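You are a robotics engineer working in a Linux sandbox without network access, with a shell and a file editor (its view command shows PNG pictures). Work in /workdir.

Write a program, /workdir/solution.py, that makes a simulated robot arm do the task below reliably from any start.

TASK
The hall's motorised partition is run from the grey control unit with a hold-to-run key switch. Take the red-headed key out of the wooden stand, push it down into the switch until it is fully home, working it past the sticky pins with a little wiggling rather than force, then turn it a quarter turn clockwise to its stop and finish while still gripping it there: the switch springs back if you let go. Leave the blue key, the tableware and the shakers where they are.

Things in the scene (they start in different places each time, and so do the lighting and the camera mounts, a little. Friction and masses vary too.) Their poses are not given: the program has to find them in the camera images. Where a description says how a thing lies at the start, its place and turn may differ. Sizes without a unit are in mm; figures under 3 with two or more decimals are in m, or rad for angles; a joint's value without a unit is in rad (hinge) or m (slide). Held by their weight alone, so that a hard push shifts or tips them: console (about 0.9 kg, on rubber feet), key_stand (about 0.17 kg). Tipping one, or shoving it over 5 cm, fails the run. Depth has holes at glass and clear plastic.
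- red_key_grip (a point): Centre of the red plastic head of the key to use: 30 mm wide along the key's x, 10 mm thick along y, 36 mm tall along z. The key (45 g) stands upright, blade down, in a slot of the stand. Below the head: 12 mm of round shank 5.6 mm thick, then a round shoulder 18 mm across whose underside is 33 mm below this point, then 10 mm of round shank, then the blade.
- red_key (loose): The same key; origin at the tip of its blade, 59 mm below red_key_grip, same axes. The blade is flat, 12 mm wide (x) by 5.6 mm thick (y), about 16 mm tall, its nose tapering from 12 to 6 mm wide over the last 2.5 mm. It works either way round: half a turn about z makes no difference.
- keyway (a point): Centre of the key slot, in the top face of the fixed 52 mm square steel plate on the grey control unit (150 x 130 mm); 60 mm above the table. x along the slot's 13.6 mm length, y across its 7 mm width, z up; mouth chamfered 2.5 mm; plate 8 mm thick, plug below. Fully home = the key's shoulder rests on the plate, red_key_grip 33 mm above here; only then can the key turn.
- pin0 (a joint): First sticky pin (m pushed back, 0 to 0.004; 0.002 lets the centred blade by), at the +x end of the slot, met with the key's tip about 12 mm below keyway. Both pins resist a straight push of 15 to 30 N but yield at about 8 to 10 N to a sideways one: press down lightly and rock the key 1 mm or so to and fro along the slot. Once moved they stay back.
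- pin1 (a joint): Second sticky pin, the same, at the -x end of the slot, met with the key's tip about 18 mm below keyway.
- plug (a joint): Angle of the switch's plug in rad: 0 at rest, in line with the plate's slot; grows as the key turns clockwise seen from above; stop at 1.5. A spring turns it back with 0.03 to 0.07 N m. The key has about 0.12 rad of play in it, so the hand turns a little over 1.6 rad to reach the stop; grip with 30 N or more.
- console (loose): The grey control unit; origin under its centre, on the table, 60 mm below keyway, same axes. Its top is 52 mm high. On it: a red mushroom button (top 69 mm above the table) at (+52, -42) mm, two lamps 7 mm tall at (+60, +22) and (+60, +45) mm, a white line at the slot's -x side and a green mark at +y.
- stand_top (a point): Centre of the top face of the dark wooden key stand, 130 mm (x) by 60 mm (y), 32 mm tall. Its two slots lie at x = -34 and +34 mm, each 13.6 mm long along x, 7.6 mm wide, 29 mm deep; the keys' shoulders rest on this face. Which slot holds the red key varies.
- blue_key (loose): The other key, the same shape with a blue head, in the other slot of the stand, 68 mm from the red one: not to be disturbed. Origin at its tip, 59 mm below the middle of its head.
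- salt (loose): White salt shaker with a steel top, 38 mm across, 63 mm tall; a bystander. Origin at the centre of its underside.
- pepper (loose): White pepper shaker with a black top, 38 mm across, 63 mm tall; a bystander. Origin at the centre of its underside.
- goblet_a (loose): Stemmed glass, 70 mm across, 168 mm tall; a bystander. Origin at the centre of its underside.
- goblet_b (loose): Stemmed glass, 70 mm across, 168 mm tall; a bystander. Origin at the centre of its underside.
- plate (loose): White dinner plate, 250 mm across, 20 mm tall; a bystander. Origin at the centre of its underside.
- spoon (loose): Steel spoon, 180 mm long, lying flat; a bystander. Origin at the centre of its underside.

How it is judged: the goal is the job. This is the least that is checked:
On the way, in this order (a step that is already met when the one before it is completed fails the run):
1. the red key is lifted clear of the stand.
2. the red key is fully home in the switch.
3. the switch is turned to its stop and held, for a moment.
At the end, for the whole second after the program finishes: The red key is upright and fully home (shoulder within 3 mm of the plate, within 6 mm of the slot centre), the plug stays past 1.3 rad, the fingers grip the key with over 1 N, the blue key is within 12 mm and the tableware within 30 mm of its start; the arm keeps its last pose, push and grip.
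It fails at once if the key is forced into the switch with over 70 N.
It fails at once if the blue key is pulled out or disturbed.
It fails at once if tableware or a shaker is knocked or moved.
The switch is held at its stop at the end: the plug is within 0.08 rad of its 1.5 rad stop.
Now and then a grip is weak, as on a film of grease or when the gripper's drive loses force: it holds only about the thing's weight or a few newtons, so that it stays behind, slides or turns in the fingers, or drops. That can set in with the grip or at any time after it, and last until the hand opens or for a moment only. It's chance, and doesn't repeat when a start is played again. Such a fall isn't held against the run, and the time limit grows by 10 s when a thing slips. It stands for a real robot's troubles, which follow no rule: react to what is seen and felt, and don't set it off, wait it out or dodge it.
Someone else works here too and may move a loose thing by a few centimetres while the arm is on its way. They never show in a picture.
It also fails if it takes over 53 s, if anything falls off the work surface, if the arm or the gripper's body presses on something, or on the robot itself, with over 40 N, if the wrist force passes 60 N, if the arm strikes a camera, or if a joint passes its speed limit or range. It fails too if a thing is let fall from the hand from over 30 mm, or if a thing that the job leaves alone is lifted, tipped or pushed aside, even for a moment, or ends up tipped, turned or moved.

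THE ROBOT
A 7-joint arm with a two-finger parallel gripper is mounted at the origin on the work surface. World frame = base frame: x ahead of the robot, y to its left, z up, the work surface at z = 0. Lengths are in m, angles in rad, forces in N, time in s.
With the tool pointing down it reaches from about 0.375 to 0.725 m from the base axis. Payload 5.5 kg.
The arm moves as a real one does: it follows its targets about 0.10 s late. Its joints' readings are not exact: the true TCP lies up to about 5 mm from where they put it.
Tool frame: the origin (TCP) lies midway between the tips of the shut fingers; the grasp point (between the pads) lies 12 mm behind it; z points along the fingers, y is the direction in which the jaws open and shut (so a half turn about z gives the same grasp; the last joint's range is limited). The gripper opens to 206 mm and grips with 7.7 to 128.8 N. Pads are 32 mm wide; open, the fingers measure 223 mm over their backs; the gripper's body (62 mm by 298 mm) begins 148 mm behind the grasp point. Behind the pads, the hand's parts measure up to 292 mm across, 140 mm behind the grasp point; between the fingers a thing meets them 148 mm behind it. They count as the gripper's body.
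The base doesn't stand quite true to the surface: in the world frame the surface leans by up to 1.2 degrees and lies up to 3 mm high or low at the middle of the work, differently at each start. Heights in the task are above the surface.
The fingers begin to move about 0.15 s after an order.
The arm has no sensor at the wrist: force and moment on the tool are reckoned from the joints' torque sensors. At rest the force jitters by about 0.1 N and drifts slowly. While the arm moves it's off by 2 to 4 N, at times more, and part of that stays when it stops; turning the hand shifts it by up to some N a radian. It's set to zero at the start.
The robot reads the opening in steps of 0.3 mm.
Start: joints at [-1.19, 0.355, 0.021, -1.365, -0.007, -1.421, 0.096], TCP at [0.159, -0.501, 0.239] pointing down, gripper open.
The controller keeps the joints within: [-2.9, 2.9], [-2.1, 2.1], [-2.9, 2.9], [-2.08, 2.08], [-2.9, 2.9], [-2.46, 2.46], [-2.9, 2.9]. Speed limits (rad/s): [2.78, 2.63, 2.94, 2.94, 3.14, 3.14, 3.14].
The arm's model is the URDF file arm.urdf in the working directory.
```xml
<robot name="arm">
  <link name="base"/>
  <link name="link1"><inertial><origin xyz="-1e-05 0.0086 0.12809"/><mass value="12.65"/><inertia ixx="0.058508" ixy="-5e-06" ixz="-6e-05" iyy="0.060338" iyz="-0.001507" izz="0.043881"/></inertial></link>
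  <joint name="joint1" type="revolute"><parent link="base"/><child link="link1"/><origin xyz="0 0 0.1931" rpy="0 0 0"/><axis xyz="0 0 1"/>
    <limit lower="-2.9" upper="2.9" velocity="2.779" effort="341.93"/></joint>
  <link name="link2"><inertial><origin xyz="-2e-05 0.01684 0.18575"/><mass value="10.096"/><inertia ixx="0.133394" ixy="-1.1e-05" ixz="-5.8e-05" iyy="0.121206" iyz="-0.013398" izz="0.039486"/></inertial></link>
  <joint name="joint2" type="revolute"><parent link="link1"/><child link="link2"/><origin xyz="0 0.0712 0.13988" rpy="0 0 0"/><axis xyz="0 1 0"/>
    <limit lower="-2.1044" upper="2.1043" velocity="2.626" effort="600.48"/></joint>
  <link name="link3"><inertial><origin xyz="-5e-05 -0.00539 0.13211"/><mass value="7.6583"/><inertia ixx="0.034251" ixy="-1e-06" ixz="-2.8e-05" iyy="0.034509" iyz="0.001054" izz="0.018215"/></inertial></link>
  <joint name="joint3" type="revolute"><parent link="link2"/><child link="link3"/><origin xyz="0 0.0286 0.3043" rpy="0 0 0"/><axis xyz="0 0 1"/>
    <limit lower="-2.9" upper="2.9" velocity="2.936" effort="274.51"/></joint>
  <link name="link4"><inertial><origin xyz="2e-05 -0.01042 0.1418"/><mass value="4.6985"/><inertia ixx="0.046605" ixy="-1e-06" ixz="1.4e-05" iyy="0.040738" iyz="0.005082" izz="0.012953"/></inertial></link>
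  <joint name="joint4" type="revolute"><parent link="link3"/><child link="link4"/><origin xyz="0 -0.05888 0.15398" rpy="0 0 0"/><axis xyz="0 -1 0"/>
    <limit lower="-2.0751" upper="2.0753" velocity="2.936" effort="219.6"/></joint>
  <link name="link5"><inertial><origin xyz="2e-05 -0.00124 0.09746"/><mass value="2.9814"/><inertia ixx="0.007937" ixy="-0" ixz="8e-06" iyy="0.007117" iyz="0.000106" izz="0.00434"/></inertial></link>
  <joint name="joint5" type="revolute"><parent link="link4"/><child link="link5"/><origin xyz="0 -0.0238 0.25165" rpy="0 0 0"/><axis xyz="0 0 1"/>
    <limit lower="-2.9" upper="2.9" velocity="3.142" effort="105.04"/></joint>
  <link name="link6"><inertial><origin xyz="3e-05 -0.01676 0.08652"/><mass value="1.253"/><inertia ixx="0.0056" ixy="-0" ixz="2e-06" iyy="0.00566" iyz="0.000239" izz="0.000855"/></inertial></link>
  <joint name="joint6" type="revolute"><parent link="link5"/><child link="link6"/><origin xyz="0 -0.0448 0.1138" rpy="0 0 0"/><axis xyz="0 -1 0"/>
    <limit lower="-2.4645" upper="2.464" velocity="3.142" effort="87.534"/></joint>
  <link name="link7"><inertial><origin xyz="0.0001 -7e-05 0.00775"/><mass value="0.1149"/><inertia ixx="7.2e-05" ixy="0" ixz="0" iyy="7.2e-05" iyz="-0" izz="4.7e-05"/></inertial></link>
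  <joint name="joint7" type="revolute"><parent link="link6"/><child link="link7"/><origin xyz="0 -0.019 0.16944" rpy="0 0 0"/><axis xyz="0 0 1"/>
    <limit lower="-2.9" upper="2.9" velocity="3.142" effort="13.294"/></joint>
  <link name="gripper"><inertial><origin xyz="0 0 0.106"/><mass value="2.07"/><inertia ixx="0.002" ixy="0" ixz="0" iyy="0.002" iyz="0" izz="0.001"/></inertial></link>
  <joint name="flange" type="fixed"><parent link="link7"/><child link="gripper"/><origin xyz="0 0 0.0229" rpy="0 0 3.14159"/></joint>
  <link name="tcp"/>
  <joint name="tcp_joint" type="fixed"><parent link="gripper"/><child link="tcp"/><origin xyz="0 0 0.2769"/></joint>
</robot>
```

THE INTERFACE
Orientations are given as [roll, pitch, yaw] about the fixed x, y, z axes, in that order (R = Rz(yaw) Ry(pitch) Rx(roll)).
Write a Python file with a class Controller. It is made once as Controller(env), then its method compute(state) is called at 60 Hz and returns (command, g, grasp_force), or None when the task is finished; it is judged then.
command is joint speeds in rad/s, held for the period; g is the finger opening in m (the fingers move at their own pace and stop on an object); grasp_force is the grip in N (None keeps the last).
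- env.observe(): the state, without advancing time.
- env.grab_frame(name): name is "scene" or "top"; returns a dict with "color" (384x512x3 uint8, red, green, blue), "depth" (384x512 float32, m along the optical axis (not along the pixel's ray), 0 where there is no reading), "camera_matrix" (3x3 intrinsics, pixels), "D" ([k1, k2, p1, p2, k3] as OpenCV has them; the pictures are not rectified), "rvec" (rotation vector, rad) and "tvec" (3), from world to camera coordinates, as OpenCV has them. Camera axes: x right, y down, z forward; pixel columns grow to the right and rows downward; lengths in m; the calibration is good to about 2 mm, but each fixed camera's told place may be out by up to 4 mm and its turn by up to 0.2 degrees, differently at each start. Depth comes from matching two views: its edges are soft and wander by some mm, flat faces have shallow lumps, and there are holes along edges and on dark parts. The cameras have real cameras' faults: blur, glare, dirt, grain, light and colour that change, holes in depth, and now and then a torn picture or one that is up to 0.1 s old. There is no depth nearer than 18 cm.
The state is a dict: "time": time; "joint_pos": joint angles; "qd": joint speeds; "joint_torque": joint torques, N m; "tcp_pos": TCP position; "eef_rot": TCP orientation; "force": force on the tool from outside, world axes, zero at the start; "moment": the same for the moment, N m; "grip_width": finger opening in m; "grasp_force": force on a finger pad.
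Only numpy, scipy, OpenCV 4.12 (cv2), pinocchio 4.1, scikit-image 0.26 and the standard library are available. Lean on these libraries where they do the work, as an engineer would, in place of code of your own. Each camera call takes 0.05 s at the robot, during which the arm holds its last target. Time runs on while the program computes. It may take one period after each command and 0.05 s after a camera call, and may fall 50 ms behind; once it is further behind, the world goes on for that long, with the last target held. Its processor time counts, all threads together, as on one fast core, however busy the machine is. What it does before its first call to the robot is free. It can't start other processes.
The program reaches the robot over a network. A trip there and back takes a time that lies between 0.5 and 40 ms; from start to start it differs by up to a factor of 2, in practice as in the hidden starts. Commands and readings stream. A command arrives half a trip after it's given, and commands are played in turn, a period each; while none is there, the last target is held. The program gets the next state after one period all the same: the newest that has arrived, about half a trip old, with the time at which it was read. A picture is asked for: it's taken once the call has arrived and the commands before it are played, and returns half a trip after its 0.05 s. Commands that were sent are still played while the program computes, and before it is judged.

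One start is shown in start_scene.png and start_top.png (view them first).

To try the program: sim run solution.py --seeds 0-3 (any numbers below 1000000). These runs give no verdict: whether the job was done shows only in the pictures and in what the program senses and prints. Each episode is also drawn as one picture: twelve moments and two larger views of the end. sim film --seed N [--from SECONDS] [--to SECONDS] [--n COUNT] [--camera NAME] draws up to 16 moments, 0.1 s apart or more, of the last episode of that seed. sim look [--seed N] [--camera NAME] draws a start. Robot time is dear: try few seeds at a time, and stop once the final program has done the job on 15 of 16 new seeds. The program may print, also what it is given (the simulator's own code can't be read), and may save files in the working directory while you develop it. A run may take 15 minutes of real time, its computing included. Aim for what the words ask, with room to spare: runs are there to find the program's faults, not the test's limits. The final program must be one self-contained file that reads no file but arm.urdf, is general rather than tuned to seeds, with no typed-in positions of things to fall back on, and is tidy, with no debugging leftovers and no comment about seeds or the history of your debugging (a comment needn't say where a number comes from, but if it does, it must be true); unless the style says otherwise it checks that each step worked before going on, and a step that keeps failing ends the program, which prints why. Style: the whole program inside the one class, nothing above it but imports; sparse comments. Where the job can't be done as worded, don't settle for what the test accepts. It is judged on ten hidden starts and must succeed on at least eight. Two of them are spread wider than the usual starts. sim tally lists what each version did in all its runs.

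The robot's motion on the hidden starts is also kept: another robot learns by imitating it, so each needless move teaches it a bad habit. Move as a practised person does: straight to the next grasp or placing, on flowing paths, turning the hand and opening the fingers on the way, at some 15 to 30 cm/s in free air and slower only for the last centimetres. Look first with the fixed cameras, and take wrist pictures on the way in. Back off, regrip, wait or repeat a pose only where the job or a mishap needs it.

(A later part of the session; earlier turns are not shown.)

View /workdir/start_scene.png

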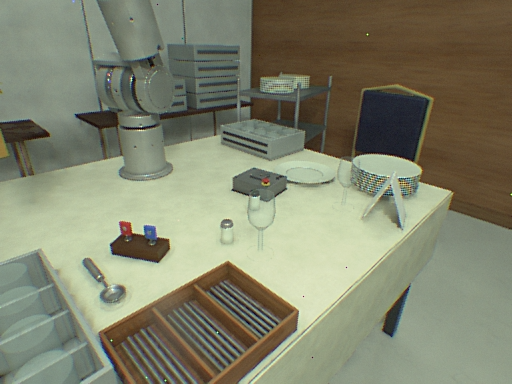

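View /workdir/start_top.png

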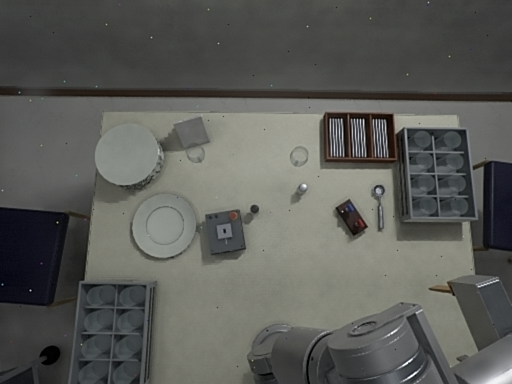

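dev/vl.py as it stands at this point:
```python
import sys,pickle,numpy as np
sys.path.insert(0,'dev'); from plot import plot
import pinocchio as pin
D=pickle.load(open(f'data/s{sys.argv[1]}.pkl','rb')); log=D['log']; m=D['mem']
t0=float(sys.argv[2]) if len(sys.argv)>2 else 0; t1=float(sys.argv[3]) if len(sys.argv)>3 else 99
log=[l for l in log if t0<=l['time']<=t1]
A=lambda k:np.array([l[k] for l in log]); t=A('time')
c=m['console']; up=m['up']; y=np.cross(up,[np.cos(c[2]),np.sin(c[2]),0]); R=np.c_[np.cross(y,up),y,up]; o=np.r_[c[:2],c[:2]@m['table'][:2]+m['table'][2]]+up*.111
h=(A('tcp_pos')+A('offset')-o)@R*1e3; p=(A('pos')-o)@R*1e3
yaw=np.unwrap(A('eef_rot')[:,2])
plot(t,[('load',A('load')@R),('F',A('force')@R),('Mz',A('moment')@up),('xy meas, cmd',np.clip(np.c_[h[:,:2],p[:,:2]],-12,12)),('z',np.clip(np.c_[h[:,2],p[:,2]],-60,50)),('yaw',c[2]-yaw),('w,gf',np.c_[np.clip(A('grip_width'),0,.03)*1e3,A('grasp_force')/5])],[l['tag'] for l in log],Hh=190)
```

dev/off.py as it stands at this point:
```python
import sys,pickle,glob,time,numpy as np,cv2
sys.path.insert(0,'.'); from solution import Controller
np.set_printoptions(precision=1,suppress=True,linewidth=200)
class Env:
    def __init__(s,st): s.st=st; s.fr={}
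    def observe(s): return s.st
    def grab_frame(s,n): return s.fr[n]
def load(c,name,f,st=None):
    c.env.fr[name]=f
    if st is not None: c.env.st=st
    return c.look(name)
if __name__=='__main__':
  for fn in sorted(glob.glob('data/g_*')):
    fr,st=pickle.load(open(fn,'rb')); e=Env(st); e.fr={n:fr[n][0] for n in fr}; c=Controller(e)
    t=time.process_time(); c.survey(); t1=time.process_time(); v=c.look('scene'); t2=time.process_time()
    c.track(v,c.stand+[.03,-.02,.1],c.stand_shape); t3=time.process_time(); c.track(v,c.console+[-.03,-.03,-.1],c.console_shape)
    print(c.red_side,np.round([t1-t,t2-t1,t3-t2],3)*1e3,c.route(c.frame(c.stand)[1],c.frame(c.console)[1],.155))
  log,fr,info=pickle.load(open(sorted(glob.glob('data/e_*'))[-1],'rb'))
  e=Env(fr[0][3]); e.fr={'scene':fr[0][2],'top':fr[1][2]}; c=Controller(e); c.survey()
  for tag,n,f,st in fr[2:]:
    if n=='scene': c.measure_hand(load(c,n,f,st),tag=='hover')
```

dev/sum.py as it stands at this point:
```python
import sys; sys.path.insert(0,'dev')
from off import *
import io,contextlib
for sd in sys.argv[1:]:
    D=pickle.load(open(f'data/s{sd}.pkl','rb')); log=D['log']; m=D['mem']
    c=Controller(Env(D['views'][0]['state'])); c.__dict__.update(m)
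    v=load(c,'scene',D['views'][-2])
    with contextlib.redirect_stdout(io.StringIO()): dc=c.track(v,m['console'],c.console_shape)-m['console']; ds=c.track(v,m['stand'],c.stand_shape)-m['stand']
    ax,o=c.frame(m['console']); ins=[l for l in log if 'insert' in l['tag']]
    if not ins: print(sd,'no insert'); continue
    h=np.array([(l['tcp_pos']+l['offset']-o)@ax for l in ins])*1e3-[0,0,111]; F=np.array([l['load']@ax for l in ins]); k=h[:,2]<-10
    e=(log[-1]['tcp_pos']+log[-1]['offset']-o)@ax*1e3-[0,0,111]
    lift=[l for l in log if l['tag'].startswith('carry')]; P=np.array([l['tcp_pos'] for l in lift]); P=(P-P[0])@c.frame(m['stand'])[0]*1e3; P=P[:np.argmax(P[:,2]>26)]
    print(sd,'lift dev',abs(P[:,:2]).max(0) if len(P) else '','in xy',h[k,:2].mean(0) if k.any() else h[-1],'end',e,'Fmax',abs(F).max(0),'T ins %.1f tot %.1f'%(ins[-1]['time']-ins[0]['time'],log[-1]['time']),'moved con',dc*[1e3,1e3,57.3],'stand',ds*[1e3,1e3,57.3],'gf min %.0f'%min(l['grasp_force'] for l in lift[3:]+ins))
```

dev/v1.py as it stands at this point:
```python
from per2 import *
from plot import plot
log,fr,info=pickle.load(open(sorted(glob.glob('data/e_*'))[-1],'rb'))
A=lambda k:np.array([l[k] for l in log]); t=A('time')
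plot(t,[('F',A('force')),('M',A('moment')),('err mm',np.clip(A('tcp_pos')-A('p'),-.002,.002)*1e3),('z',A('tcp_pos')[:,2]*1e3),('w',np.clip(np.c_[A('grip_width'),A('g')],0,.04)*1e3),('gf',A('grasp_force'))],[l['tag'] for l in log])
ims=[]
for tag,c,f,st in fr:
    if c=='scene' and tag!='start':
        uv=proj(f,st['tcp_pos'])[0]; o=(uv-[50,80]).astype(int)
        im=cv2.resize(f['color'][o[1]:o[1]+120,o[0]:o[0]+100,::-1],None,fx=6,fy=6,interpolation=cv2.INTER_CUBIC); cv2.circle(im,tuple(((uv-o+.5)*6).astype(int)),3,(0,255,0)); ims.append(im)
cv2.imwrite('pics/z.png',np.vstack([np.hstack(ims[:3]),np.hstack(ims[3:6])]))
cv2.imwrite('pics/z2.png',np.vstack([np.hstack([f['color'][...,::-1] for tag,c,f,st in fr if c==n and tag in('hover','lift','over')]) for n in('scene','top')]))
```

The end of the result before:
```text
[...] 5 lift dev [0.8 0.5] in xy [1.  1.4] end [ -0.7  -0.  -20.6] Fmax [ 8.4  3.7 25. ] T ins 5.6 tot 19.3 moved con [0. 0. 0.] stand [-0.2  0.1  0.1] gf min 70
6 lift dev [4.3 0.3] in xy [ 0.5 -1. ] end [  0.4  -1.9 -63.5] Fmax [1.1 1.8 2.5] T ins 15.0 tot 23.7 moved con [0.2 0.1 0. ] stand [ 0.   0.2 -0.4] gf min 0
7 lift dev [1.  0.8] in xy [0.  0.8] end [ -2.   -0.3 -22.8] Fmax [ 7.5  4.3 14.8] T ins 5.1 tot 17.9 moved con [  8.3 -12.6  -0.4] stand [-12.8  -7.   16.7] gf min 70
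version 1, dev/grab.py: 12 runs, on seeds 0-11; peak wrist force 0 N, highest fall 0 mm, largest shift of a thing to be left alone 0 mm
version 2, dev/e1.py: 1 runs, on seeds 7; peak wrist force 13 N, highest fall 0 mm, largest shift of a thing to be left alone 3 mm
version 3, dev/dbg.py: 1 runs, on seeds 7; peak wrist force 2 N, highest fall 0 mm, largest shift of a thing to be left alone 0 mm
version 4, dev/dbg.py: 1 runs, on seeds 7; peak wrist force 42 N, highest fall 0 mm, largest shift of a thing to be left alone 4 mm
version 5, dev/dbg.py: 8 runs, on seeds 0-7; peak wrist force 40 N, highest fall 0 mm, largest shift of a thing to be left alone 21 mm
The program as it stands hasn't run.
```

```bash
cd /workdir; for s in 7 0 2 5; do python dev/vl.py $s 4.5; cp pics/p.png pics/p$s.png; done
cat > dev/vh.py <<'E'
import sys; sys.path.insert(0,'dev')
from off import *
ims=[]
for sd in sys.argv[1:]:
    D=pickle.load(open(f'data/s{sd}.pkl','rb')); c=Controller(Env(D['views'][0]['state'])); col=[]
    for w in D['views']:
        if w['name']!='scene' or not w['tag']: continue
        if len(col)==2: break
        c.__dict__.update(w['mem']); 
        if not col: off=np.zeros(3)
        c.offset=off; v=load(c,'scene',w,w['state']); print(sd,end=' '); c.measure_hand(v,not col); off=c.offset; st=w['state']
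        import pinocchio as pin
        R=pin.rpy.rpyToMatrix(st['eef_rot']); uv=c.project(v,st['tcp_pos']); o=(uv-[28,40]).astype(int)
        im=cv2.resize(w['color'][o[1]:o[1]+84,o[0]:o[0]+56,::-1],None,fx=6,fy=6,interpolation=cv2.INTER_CUBIC)
        f=c.box(.032,.0085,-.07,0); g=np.array([0,st['grip_width']/2+.00425,0])
        for q in c.project(v,np.vstack([f+g,f-g])@R.T+st['tcp_pos']+off): cv2.circle(im,tuple(((q-o+.5)*6).astype(int)),2,(0,255,0))
        cv2.putText(im,sd,(5,20),0,.7,(0,255,255),2); col.append(im)
    ims.append(np.hstack(col+[col[0]*0]*(2-len(col))))
while len(ims)%3: ims.append(ims[0]*0)
cv2.imwrite('pics/z.png',np.vstack([np.hstack(ims[i:i+3]) for i in range(0,len(ims),3)]))
E
python dev/vh.py 0 1 2 3 4 5 6 7 >/dev/null
```

View /workdir/pics/z.png

View /workdir/pics/p7.png

View /workdir/pics/p0.png

View /workdir/pics/p2.png

View /workdir/pics/p5.png

```text
Traceback (most recent call last):
  File "/workdir/dev/vh.py", line 18, in <module>
    ims.append(np.hstack(col+[col[0]*0]*(2-len(col))))
                              ~~~^^^
IndexError: list index out of range
```

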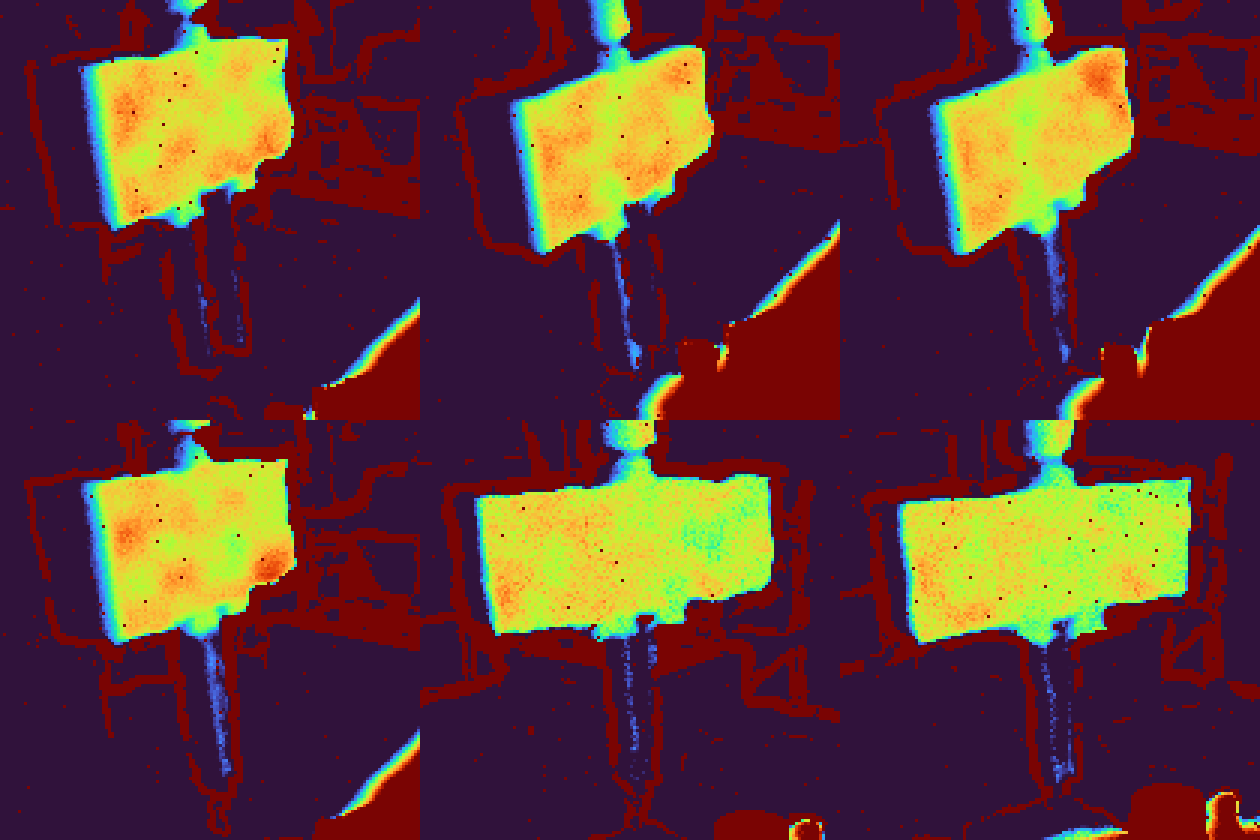

